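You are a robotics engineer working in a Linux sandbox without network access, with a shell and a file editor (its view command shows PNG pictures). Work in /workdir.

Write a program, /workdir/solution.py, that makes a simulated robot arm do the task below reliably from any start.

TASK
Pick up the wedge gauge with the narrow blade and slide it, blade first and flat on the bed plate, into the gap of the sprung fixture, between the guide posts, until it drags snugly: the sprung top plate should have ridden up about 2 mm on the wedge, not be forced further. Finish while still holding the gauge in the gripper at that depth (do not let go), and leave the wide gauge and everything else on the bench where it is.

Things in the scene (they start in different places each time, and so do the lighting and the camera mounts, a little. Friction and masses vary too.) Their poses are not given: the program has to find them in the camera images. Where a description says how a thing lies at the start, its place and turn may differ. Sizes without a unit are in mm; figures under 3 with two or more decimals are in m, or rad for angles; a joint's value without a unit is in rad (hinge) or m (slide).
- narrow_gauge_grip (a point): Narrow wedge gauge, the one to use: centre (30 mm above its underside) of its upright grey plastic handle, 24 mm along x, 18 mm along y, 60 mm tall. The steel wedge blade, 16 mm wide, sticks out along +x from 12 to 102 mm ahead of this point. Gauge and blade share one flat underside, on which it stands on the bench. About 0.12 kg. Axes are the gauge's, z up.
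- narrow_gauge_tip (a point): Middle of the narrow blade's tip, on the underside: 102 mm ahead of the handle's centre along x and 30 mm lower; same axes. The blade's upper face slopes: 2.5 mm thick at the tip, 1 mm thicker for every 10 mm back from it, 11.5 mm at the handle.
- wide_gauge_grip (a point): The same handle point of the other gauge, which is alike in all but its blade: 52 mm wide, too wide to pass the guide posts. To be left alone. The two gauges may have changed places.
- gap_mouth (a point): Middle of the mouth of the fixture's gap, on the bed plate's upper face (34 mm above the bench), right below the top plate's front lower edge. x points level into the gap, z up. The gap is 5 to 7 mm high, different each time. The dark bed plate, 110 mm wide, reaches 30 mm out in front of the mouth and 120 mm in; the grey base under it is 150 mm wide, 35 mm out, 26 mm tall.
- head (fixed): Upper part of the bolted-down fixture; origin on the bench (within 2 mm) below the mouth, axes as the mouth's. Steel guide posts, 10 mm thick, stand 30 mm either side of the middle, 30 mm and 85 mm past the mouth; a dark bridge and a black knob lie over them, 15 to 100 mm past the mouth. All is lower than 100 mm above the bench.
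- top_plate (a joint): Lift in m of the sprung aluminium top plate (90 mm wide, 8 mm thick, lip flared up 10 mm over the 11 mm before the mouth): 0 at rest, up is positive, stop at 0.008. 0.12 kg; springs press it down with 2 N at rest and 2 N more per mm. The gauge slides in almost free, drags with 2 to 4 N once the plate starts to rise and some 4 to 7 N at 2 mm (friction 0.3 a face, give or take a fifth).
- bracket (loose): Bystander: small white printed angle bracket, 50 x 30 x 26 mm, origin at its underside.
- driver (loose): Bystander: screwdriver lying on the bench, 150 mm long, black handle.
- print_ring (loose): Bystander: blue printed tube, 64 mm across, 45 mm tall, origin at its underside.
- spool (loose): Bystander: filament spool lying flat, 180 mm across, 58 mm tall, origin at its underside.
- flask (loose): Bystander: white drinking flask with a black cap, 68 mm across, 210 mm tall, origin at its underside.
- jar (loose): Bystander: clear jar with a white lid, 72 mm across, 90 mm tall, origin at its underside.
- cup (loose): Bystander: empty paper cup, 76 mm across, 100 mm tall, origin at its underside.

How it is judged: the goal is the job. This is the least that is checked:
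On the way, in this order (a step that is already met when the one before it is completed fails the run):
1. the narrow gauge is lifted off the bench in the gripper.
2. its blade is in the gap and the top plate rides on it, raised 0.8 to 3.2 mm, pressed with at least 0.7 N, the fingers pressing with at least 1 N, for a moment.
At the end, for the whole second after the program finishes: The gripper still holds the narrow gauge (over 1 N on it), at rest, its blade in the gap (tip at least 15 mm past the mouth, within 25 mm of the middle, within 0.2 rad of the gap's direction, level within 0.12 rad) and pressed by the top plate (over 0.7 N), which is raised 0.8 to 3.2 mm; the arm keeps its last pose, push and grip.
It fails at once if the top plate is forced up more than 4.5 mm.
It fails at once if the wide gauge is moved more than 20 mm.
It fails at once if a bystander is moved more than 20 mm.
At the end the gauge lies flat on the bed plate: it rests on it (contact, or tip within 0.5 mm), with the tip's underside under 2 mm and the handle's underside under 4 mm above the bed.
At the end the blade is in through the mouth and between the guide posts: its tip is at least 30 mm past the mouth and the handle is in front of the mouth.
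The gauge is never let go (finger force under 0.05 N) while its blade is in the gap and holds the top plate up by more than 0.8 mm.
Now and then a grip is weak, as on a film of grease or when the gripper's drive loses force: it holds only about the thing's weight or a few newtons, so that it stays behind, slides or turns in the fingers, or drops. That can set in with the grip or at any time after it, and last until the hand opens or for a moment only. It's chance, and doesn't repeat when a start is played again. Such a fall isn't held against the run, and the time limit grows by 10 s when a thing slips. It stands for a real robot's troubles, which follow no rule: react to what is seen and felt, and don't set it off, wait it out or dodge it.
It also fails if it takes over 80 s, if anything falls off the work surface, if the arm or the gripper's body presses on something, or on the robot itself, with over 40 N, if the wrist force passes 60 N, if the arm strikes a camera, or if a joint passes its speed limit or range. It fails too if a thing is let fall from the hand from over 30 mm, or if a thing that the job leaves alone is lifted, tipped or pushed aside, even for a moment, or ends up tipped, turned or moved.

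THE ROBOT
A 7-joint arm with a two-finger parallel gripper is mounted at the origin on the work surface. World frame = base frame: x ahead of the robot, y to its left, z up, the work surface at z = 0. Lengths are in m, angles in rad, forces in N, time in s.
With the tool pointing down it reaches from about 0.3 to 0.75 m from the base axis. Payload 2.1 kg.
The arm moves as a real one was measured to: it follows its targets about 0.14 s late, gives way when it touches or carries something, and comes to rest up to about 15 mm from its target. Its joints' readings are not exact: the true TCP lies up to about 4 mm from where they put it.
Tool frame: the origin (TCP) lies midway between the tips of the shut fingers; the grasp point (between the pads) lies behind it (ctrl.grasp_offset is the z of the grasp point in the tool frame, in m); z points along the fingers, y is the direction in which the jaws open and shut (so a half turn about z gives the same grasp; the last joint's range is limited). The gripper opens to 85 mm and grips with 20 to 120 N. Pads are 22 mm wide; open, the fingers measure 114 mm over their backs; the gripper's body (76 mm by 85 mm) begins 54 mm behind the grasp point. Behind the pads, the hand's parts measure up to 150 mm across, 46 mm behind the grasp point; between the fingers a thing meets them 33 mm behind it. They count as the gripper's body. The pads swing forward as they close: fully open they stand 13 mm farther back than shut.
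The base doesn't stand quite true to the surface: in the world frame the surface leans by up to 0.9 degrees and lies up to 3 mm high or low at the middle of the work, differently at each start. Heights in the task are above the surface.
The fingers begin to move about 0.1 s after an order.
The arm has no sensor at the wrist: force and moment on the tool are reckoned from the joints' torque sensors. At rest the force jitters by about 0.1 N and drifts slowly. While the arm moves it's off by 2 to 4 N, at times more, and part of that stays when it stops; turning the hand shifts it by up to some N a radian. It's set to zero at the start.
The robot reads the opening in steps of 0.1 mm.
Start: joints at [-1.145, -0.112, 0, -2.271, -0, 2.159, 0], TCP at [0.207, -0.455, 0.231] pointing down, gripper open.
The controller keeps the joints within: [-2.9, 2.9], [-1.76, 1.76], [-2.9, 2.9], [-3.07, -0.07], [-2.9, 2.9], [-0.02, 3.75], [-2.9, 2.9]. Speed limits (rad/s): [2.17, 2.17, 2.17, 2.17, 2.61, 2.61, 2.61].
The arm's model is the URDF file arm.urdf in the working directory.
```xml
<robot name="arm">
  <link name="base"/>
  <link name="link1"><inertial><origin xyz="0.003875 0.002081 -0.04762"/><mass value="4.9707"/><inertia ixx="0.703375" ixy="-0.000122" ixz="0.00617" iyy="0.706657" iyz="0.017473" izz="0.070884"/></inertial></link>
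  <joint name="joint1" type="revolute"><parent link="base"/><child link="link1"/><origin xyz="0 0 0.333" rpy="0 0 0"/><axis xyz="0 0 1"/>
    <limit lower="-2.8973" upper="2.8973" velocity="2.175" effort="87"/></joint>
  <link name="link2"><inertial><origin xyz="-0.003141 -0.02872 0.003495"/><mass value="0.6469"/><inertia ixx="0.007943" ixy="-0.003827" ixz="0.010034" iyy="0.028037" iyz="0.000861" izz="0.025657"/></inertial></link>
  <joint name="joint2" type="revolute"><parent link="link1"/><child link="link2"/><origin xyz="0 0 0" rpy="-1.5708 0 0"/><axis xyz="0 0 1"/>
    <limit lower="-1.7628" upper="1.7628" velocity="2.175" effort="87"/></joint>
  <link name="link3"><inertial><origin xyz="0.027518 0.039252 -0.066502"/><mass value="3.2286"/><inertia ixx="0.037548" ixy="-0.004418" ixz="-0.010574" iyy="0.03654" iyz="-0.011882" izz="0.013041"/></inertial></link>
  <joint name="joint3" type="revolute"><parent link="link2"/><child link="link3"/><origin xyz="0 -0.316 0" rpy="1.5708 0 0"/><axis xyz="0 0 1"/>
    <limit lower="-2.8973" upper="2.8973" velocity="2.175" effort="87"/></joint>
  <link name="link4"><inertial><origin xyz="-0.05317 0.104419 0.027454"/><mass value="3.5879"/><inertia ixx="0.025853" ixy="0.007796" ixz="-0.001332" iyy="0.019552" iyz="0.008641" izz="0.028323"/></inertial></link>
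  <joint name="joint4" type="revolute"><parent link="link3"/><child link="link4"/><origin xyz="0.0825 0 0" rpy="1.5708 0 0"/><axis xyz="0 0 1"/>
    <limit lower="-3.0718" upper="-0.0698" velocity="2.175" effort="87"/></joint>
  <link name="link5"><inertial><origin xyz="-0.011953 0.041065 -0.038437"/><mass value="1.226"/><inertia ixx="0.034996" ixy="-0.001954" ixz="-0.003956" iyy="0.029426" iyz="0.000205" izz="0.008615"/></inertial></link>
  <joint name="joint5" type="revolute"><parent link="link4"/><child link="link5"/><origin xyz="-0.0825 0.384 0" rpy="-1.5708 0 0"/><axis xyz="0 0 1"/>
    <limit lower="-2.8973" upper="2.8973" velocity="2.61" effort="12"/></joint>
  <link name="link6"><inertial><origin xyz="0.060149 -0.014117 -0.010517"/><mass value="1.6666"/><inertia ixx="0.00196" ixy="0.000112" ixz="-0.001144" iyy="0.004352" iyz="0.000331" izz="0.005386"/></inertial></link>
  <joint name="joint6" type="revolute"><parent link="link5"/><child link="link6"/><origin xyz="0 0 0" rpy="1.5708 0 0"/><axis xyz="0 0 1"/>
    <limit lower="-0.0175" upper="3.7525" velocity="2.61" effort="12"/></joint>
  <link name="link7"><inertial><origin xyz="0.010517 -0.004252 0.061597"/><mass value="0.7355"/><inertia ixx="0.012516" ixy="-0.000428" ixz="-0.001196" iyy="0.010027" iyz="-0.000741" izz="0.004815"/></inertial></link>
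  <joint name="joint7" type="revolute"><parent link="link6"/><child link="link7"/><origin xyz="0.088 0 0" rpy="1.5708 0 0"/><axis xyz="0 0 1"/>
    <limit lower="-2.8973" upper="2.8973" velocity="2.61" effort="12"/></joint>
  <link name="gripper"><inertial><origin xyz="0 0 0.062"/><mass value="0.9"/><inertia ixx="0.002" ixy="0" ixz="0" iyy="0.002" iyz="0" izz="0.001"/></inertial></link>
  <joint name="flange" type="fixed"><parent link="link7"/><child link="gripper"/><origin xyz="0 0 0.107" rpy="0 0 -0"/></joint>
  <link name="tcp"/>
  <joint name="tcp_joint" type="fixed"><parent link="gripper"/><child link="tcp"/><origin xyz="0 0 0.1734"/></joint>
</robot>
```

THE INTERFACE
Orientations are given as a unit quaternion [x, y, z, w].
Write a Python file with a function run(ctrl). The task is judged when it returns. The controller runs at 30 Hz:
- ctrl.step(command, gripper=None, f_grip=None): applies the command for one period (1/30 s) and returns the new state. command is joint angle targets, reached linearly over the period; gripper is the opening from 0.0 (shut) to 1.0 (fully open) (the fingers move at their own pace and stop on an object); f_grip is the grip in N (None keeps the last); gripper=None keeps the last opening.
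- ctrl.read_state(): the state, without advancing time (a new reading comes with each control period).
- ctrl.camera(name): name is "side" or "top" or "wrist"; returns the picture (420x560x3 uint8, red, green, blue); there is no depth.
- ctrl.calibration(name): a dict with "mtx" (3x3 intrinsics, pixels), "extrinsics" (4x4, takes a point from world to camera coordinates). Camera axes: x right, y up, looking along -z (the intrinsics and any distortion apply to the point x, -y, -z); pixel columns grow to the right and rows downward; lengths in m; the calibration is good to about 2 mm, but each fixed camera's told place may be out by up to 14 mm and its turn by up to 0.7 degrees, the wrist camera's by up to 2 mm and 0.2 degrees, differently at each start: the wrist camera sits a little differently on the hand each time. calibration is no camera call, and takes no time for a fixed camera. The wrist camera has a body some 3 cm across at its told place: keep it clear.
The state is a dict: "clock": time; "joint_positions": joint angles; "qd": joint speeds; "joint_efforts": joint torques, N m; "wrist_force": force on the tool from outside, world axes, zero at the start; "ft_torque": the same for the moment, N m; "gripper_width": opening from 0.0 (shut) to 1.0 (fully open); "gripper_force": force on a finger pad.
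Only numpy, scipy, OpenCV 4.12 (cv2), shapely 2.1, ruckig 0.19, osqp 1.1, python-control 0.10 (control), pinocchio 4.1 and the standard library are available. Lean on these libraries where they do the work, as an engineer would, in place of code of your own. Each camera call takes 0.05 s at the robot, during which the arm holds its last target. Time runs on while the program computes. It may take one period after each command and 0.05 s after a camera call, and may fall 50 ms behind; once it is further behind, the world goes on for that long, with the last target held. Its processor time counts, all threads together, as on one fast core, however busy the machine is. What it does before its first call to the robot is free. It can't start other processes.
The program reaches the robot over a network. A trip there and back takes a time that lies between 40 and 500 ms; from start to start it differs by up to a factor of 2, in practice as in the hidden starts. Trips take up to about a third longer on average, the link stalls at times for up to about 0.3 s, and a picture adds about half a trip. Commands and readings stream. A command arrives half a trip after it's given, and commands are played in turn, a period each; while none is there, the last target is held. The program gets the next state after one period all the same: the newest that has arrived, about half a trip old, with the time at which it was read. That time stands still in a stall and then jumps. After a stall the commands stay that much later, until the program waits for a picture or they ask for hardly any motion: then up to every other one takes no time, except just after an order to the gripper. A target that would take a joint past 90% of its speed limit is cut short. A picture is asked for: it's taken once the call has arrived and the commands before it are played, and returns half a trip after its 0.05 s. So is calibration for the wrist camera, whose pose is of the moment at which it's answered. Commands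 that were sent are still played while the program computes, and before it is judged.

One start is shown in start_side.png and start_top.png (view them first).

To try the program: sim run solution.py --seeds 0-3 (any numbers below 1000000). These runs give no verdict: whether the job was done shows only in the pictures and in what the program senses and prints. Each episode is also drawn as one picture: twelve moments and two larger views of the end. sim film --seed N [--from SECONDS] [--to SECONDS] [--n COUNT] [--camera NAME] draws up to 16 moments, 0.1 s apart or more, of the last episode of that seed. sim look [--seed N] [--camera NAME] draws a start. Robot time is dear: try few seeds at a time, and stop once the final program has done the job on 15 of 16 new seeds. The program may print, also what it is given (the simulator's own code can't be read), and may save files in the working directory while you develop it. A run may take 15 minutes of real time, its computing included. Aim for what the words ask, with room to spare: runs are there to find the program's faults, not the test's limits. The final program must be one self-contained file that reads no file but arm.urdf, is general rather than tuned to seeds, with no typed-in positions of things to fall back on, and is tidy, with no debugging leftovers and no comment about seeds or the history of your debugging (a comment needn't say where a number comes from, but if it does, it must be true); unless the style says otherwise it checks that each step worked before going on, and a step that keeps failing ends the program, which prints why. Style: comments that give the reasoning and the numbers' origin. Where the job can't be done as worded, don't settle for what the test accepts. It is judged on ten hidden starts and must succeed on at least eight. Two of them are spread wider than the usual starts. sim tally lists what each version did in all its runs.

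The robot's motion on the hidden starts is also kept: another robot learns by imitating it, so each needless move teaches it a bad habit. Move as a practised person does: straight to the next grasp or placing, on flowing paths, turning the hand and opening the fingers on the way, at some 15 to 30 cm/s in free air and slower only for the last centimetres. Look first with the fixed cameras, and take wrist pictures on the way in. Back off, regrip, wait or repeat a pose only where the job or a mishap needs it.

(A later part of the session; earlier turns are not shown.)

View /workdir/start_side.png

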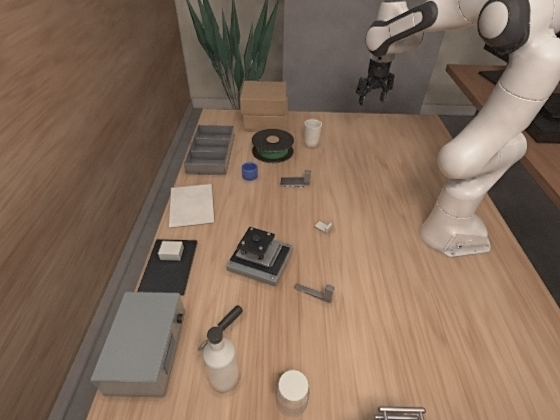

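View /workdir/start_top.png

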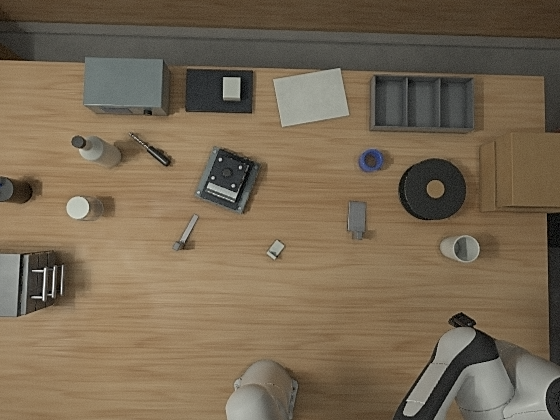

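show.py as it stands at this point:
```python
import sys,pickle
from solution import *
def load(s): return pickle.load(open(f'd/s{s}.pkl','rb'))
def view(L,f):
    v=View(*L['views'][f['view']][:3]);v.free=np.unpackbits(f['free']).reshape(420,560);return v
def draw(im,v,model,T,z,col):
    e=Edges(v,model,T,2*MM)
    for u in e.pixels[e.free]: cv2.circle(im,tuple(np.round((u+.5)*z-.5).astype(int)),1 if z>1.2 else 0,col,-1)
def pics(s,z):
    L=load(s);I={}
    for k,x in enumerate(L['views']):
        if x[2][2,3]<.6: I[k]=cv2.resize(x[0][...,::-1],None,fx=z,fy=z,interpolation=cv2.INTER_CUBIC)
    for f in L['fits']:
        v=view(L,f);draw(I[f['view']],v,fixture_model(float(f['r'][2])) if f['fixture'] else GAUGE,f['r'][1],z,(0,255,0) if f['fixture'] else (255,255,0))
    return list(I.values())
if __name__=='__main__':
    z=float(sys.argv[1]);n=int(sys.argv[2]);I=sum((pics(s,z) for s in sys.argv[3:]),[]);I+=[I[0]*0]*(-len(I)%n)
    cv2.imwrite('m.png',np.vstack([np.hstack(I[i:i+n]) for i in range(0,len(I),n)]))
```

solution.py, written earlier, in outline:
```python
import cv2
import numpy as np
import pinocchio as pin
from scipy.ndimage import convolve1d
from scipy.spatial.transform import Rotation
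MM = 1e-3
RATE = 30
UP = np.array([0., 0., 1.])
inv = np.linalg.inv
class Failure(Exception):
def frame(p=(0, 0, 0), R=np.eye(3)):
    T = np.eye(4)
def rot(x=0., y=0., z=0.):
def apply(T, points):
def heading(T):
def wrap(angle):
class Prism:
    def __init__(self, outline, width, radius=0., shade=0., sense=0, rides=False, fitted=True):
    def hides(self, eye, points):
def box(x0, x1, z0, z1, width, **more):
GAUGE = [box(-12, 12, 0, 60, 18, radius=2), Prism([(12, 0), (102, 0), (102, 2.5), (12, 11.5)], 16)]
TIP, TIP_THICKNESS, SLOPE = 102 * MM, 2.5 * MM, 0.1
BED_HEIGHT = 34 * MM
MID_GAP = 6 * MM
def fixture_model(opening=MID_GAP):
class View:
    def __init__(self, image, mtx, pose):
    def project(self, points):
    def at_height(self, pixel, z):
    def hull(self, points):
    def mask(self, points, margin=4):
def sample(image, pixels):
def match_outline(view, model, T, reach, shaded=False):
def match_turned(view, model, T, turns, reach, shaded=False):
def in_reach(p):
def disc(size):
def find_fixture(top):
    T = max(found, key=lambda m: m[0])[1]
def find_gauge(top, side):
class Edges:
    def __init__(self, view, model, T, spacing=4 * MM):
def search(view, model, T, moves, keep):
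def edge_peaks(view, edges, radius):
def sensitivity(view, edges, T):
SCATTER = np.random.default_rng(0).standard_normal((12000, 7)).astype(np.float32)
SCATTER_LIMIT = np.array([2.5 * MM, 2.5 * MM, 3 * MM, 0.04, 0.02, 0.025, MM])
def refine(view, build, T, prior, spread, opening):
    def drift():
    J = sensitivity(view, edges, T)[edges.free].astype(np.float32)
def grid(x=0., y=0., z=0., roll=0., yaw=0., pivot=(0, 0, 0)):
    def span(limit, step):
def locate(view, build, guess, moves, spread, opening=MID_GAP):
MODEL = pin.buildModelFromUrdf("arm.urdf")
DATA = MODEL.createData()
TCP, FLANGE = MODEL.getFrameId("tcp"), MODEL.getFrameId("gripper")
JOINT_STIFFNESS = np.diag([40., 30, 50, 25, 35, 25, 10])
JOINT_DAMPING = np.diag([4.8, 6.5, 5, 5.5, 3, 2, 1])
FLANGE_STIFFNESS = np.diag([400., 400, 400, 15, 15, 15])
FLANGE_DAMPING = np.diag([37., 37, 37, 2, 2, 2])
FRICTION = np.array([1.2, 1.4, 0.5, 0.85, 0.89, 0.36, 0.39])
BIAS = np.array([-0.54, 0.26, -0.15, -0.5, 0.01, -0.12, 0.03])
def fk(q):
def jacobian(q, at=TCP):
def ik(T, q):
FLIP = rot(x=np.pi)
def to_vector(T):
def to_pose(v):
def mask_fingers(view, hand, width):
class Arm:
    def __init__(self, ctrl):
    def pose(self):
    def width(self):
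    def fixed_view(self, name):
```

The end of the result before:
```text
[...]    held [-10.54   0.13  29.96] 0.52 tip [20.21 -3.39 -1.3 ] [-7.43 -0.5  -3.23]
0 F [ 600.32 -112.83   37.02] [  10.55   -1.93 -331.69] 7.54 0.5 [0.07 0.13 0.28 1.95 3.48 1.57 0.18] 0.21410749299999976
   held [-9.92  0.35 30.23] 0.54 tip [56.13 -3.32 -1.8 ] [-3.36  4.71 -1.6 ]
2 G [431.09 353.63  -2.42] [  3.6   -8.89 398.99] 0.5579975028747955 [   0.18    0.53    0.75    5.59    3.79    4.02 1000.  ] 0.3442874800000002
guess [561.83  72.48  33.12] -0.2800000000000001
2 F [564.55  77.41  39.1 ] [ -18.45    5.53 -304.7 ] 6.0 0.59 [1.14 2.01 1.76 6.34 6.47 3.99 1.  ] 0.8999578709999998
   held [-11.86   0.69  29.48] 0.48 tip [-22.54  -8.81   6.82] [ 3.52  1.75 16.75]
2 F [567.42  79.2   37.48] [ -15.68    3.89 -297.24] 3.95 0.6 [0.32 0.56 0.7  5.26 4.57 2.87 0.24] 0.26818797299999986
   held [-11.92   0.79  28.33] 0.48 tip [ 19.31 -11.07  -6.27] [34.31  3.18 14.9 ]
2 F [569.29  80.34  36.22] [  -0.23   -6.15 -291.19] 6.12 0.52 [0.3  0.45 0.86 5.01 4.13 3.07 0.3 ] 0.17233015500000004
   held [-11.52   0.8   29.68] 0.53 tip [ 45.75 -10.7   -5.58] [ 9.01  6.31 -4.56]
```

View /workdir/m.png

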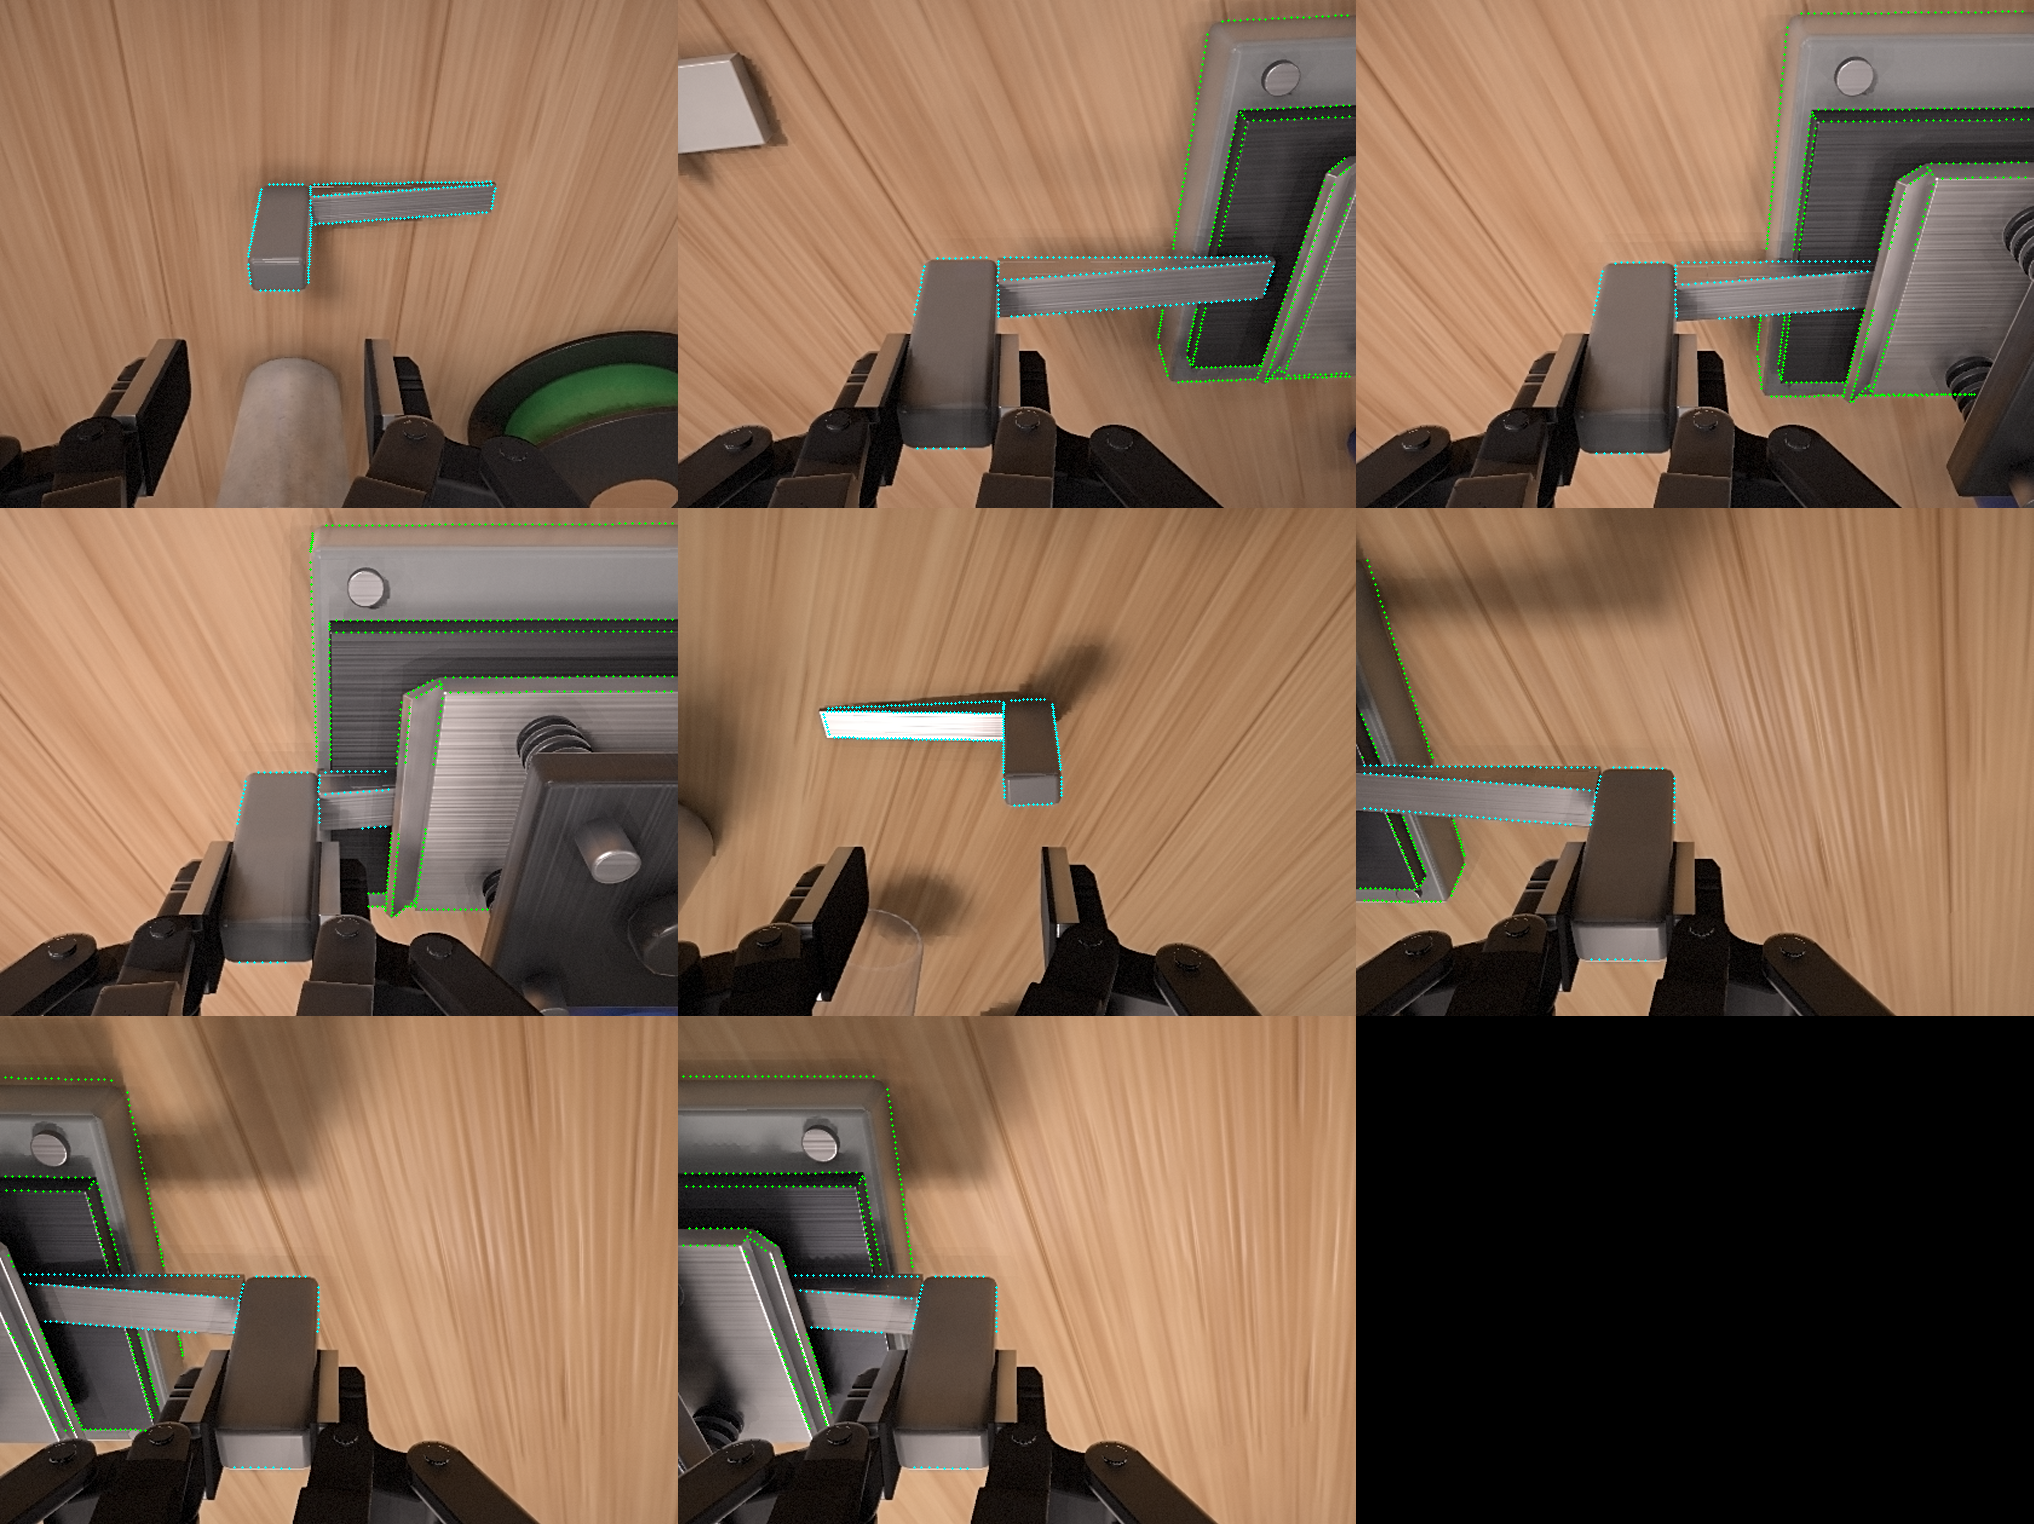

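```bash
cd /workdir; cat > cal2.py <<'E'
from show import *
import solution as S
np.set_printoptions(precision=2,suppress=True,linewidth=200)
l,p=pickle.load(open('d/p1.pkl','rb'))
V=[View(x[0],x[1]['mtx'],inv(x[1]['extrinsics'])) for x in p]
L0,L2=load(0),load(2)
G0=frame([.399,-.3327,0],rot(z=.058));G2=frame([.4311,.3536,0],rot(z=.4))
gv=[(V[i],G0) for i in range(3)]+[(View(*L0['views'][2][:3]),G0),(View(*L2['views'][2][:3]),G2)]
for r in (1,2,2.5,3,4):
    m=[box(-12,12,0,60,18,radius=r),GAUGE[1]]
    R=[refine(v,lambda _:m,T,T,[.03,.03,.005,.01,.01,.2,1],0) for v,T in gv];print(r,np.array([x[0] for x in R]),np.array([x[1][2,3]*1e3 for x in R]))
for z in range(-4,7):
    v,T=gv[4];T=frame(v.at_height(v.project(G2[:3,3]+[0,0,-.0024]),z*1e-3),T[:3,:3])
    r=refine(v,lambda _:GAUGE,T,T,[.003,.003,.0001,.01,.01,.02,1],0);print(z,r[0],r[1][:3,3]*1e3,pin.log3(r[1][:3,:3])*1e3)
F0=frame([.600,-.113,.0365],rot(z=-.335))
fv=[V[i] for i in (3,4,5,6,7)]
def mk(r=2,lx=11,lz=10,lt=3,px=0,ox=0):
    def f(o):
        g=o/MM;n=np.array([lz,lx])/np.hypot(lx,lz)*lt
        return [box(-35,125,-34,-8,150,radius=r),box(-30,120,-8,0,110,sense=-1),box(px,100,g,g+8,90,sense=1,rides=True),
          Prism([(-lx+ox,g+lz),(ox,g),(n[0]+ox,g+n[1]),(n[0]-lx+ox,g+lz+n[1])],90,sense=1,rides=True),box(15,100,42,53,90,fitted=False)]
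    return f
for kw in [{},dict(r=1),dict(r=3),dict(r=4),dict(lt=2.5),dict(lt=3.5),dict(lt=4),dict(lx=10.5),dict(lx=11.5),dict(lz=9.5),dict(lz=10.5)]:
    R=[refine(v,mk(**kw),F0,F0,[.003,.003,.003,.01,.01,.02,.001],.006) for v in fv];print(kw,np.array([x[0] for x in R]),np.array([x[2]*1e3 for x in R]),np.array([x[1][2,3]*1e3 for x in R]))
I=[]
def crop(v,m,T,x,y,w,h,z):
    im=cv2.resize(v.rgb[...,::-1].astype(np.uint8),None,fx=z,fy=z,interpolation=cv2.INTER_CUBIC);draw(im,v,m,T,z,(0,255,0));return im[y*z:(y+h)*z,x*z:(x+w)*z]
for i,(x,y) in((3,(195,140)),(4,(105,140))):
    v,T=gv[i];r=refine(v,lambda _:GAUGE,T,T,[.03,.03,.005,.01,.01,.2,1],0);I.append(crop(v,GAUGE,r[1],x,y,225,112,8))
cv2.imwrite('m.png',np.vstack(I))
E
python3 cal2.py
```

View /workdir/m.png

```text
1 [30.32 36.48 31.85 35.86 38.31] [-4.32 -3.14 -2.75 -0.38 -1.59]
2 [31.14 31.39 32.6  36.94 41.48] [-2.3  -1.63 -0.84 -0.   -0.64]
2.5 [30.81 29.87 32.86 38.6  43.3 ] [-1.32 -0.74  0.12  0.39 -0.24]
3 [28.65 30.37 30.98 39.13 43.3 ] [-1.15 -1.58  1.13  0.7   0.17]
4 [27.73 34.51 28.8  37.56 43.86] [-1.38  0.38  3.02  1.4   0.98]
-4 41.84353704876119 [430.69 354.63  -3.98] [  0.58 -10.62 397.83]
-3 42.51411071514388 [430.94 353.99  -2.99] [  2.82  -9.41 398.57]
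-2 42.584842988949454 [431.18 353.35  -2.01] [  4.18  -8.02 399.8 ]
-1 41.20367013951186 [431.85 352.94  -0.99] [  9.3  -15.99 393.34]
0 41.157926723652565 [431.99 352.3   -0.01] [ 11.24 -12.85 395.5 ]
1 40.02286142406902 [432.07 351.64   0.98] [  2.82 -10.08 397.72]
2 39.89052030110953 [432.18 350.97   1.98] [ -3.03  -5.6  401.01]
3 39.485639792543985 [432.28 350.29   2.98] [ -4.67  -0.51 404.58]
4 38.2069475676603 [432.39 349.61   3.97] [ -6.18   4.67 408.44]
5 37.13141454909742 [432.49 348.95   4.97] [ -8.97   9.47 411.74]
6 35.45006664637538 [432.56 348.31   5.97] [-11.73  14.07 414.41]
{} [79.85 71.15 72.58 78.33 94.95] [5.31 5.24 7.12 5.11 5.52] [37.34 38.06 34.7  38.56 37.01]
{'r': 1} [77.84 68.21 70.92 76.96 91.84] [5.6  5.32 7.07 5.18 5.77] [36.91 37.83 34.64 38.39 36.58]
{'r': 3} [79.56 71.87 70.98 76.94 95.41] [5.15 5.01 6.7  5.12 5.39] [37.67 38.36 35.09 38.51 37.32]
{'r': 4} [75.3  67.55 70.77 73.56 90.14] [7.05 5.89 5.99 5.13 5.35] [35.2  37.51 35.97 38.28 37.46]
{'lt': 2.5} [77.74 70.22 71.79 77.98 90.66] [5.41 5.41 7.15 5.33 5.65] [37.34 38.   34.95 38.48 37.03]
{'lt': 3.5} [80.56 73.15 74.73 78.47 86.79] [5.26 5.07 6.77 5.09 5.44] [37.18 37.98 34.45 38.43 36.99]
{'lt': 4} [76.96 68.42 72.32 74.38 85.74] [5.21 4.96 6.25 5.21 5.53] [37.14 37.95 34.22 38.33 36.99]
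{'lx': 10.5} [77.21 72.1  70.93 75.91 90.55] [5.17 5.52 7.73 5.51 5.08] [37.17 37.72 34.03 37.74 37.07]
{'lx': 11.5} [75.54 60.92 73.25 67.5  90.9 ] [5.7  5.36 6.23 5.63 5.87] [37.44 37.39 36.05 36.79 36.95]
{'lz': 9.5} [78.67 70.01 71.87 78.55 92.65] [5.45 5.32 7.3  5.15 5.83] [37.38 38.07 34.75 38.57 36.97]
{'lz': 10.5} [80.37 72.2  73.35 77.8  91.62] [5.27 5.17 6.86 5.06 5.16] [37.24 38.03 34.64 38.55 37.06]
```

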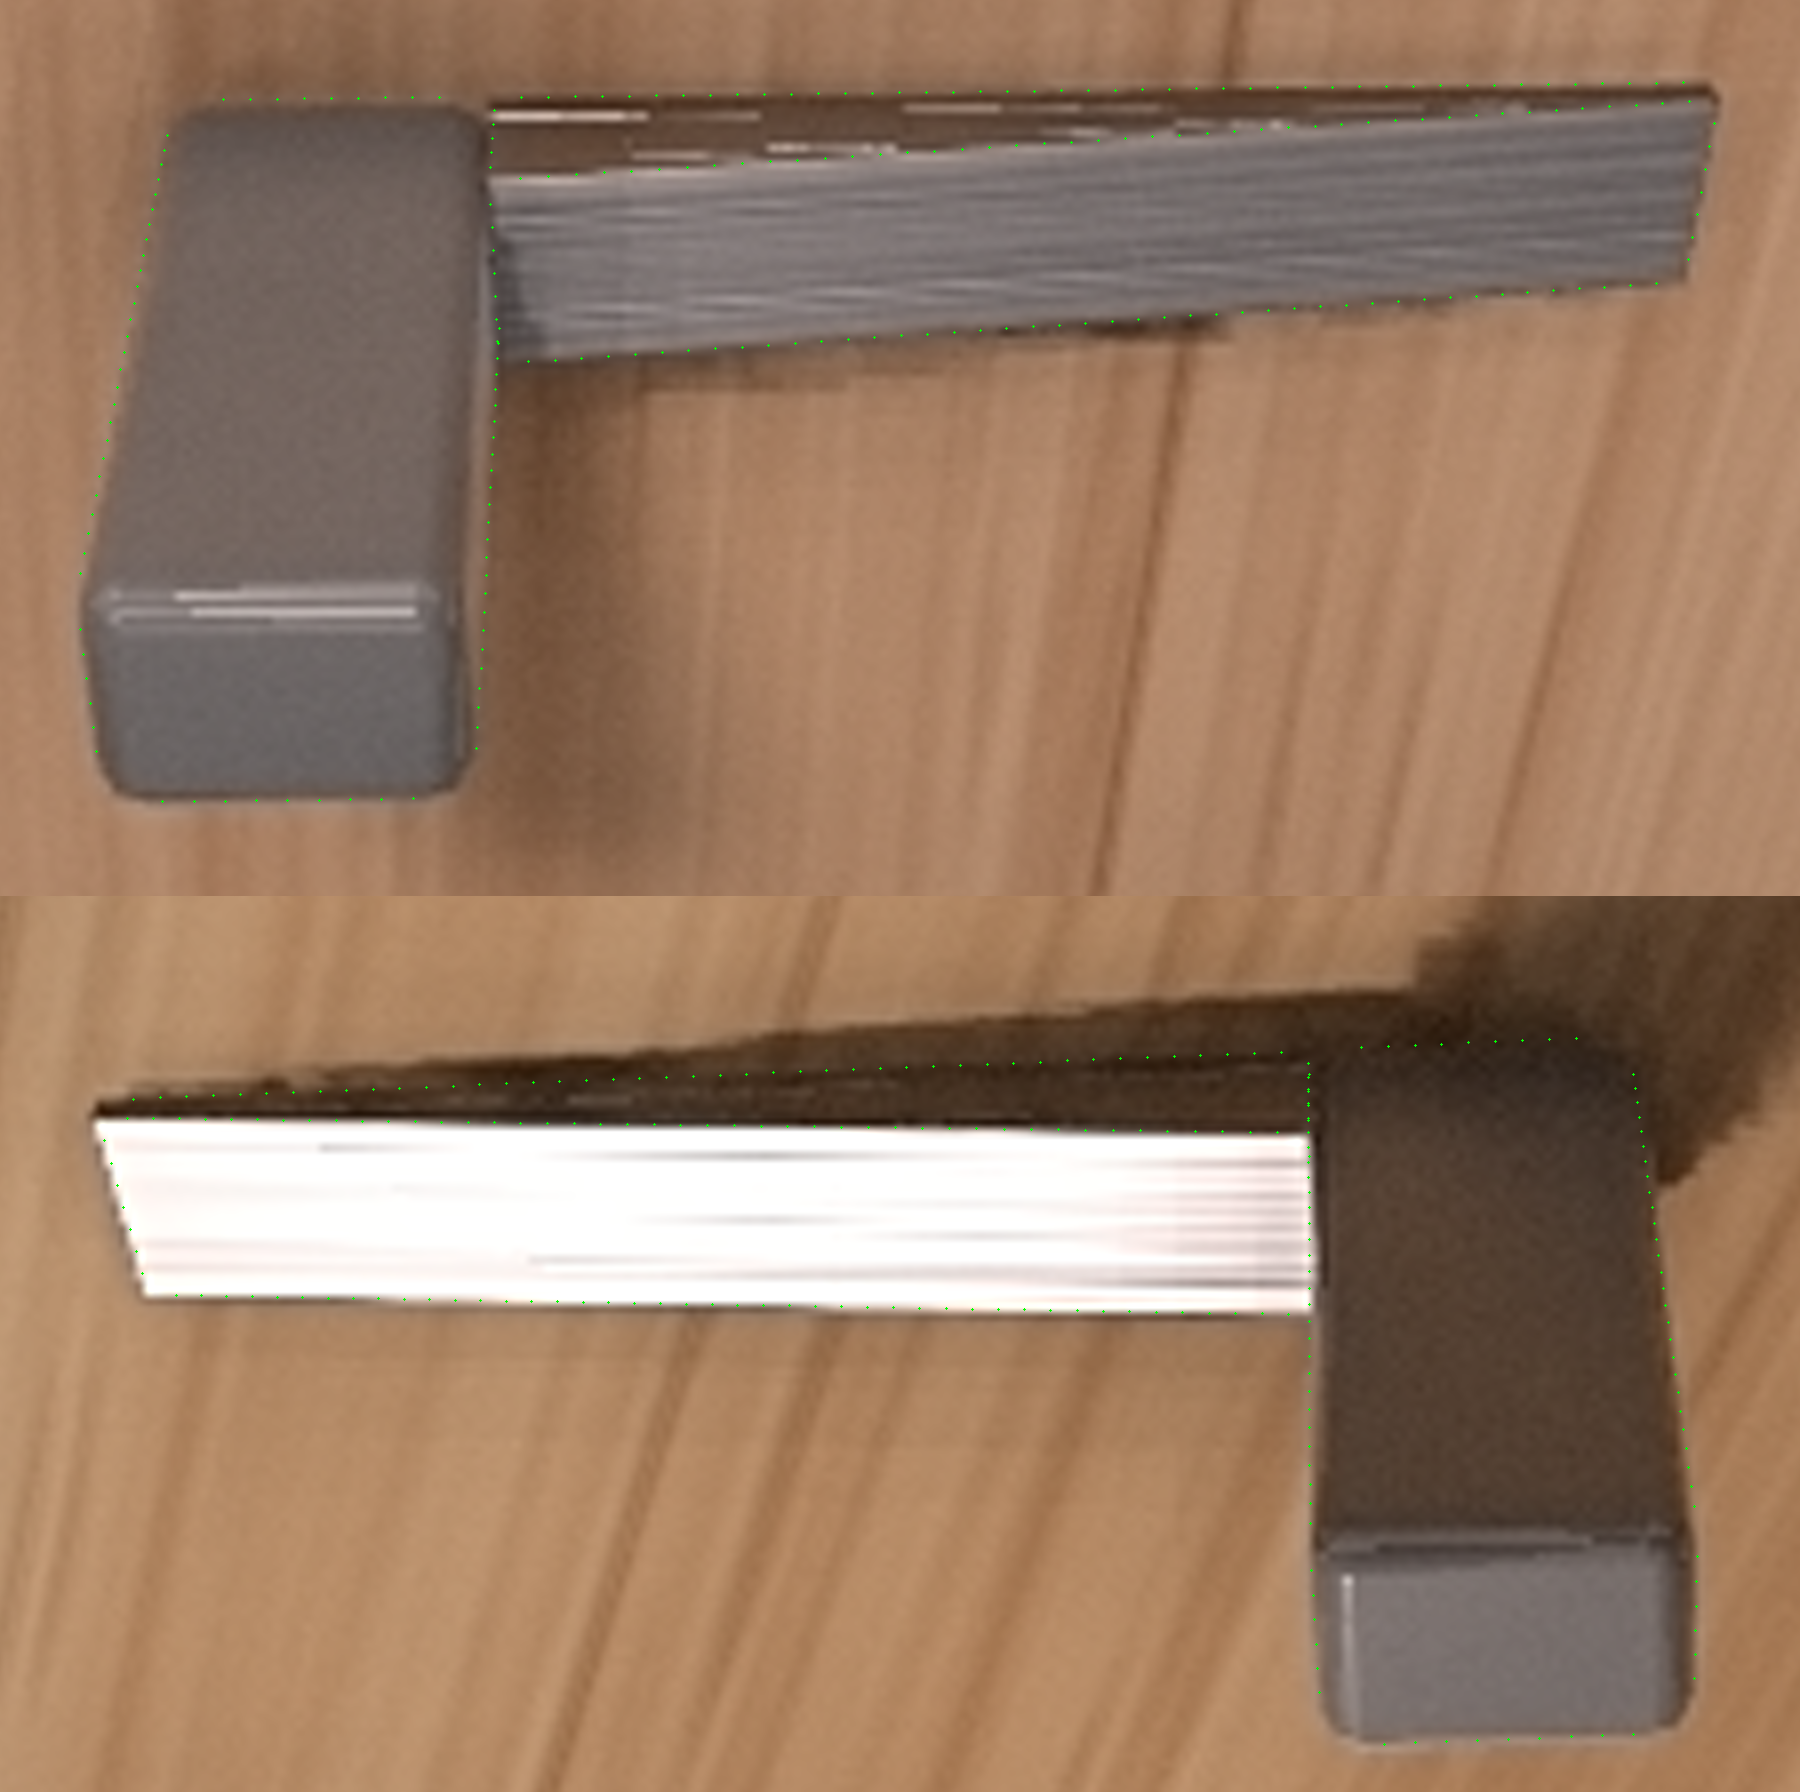

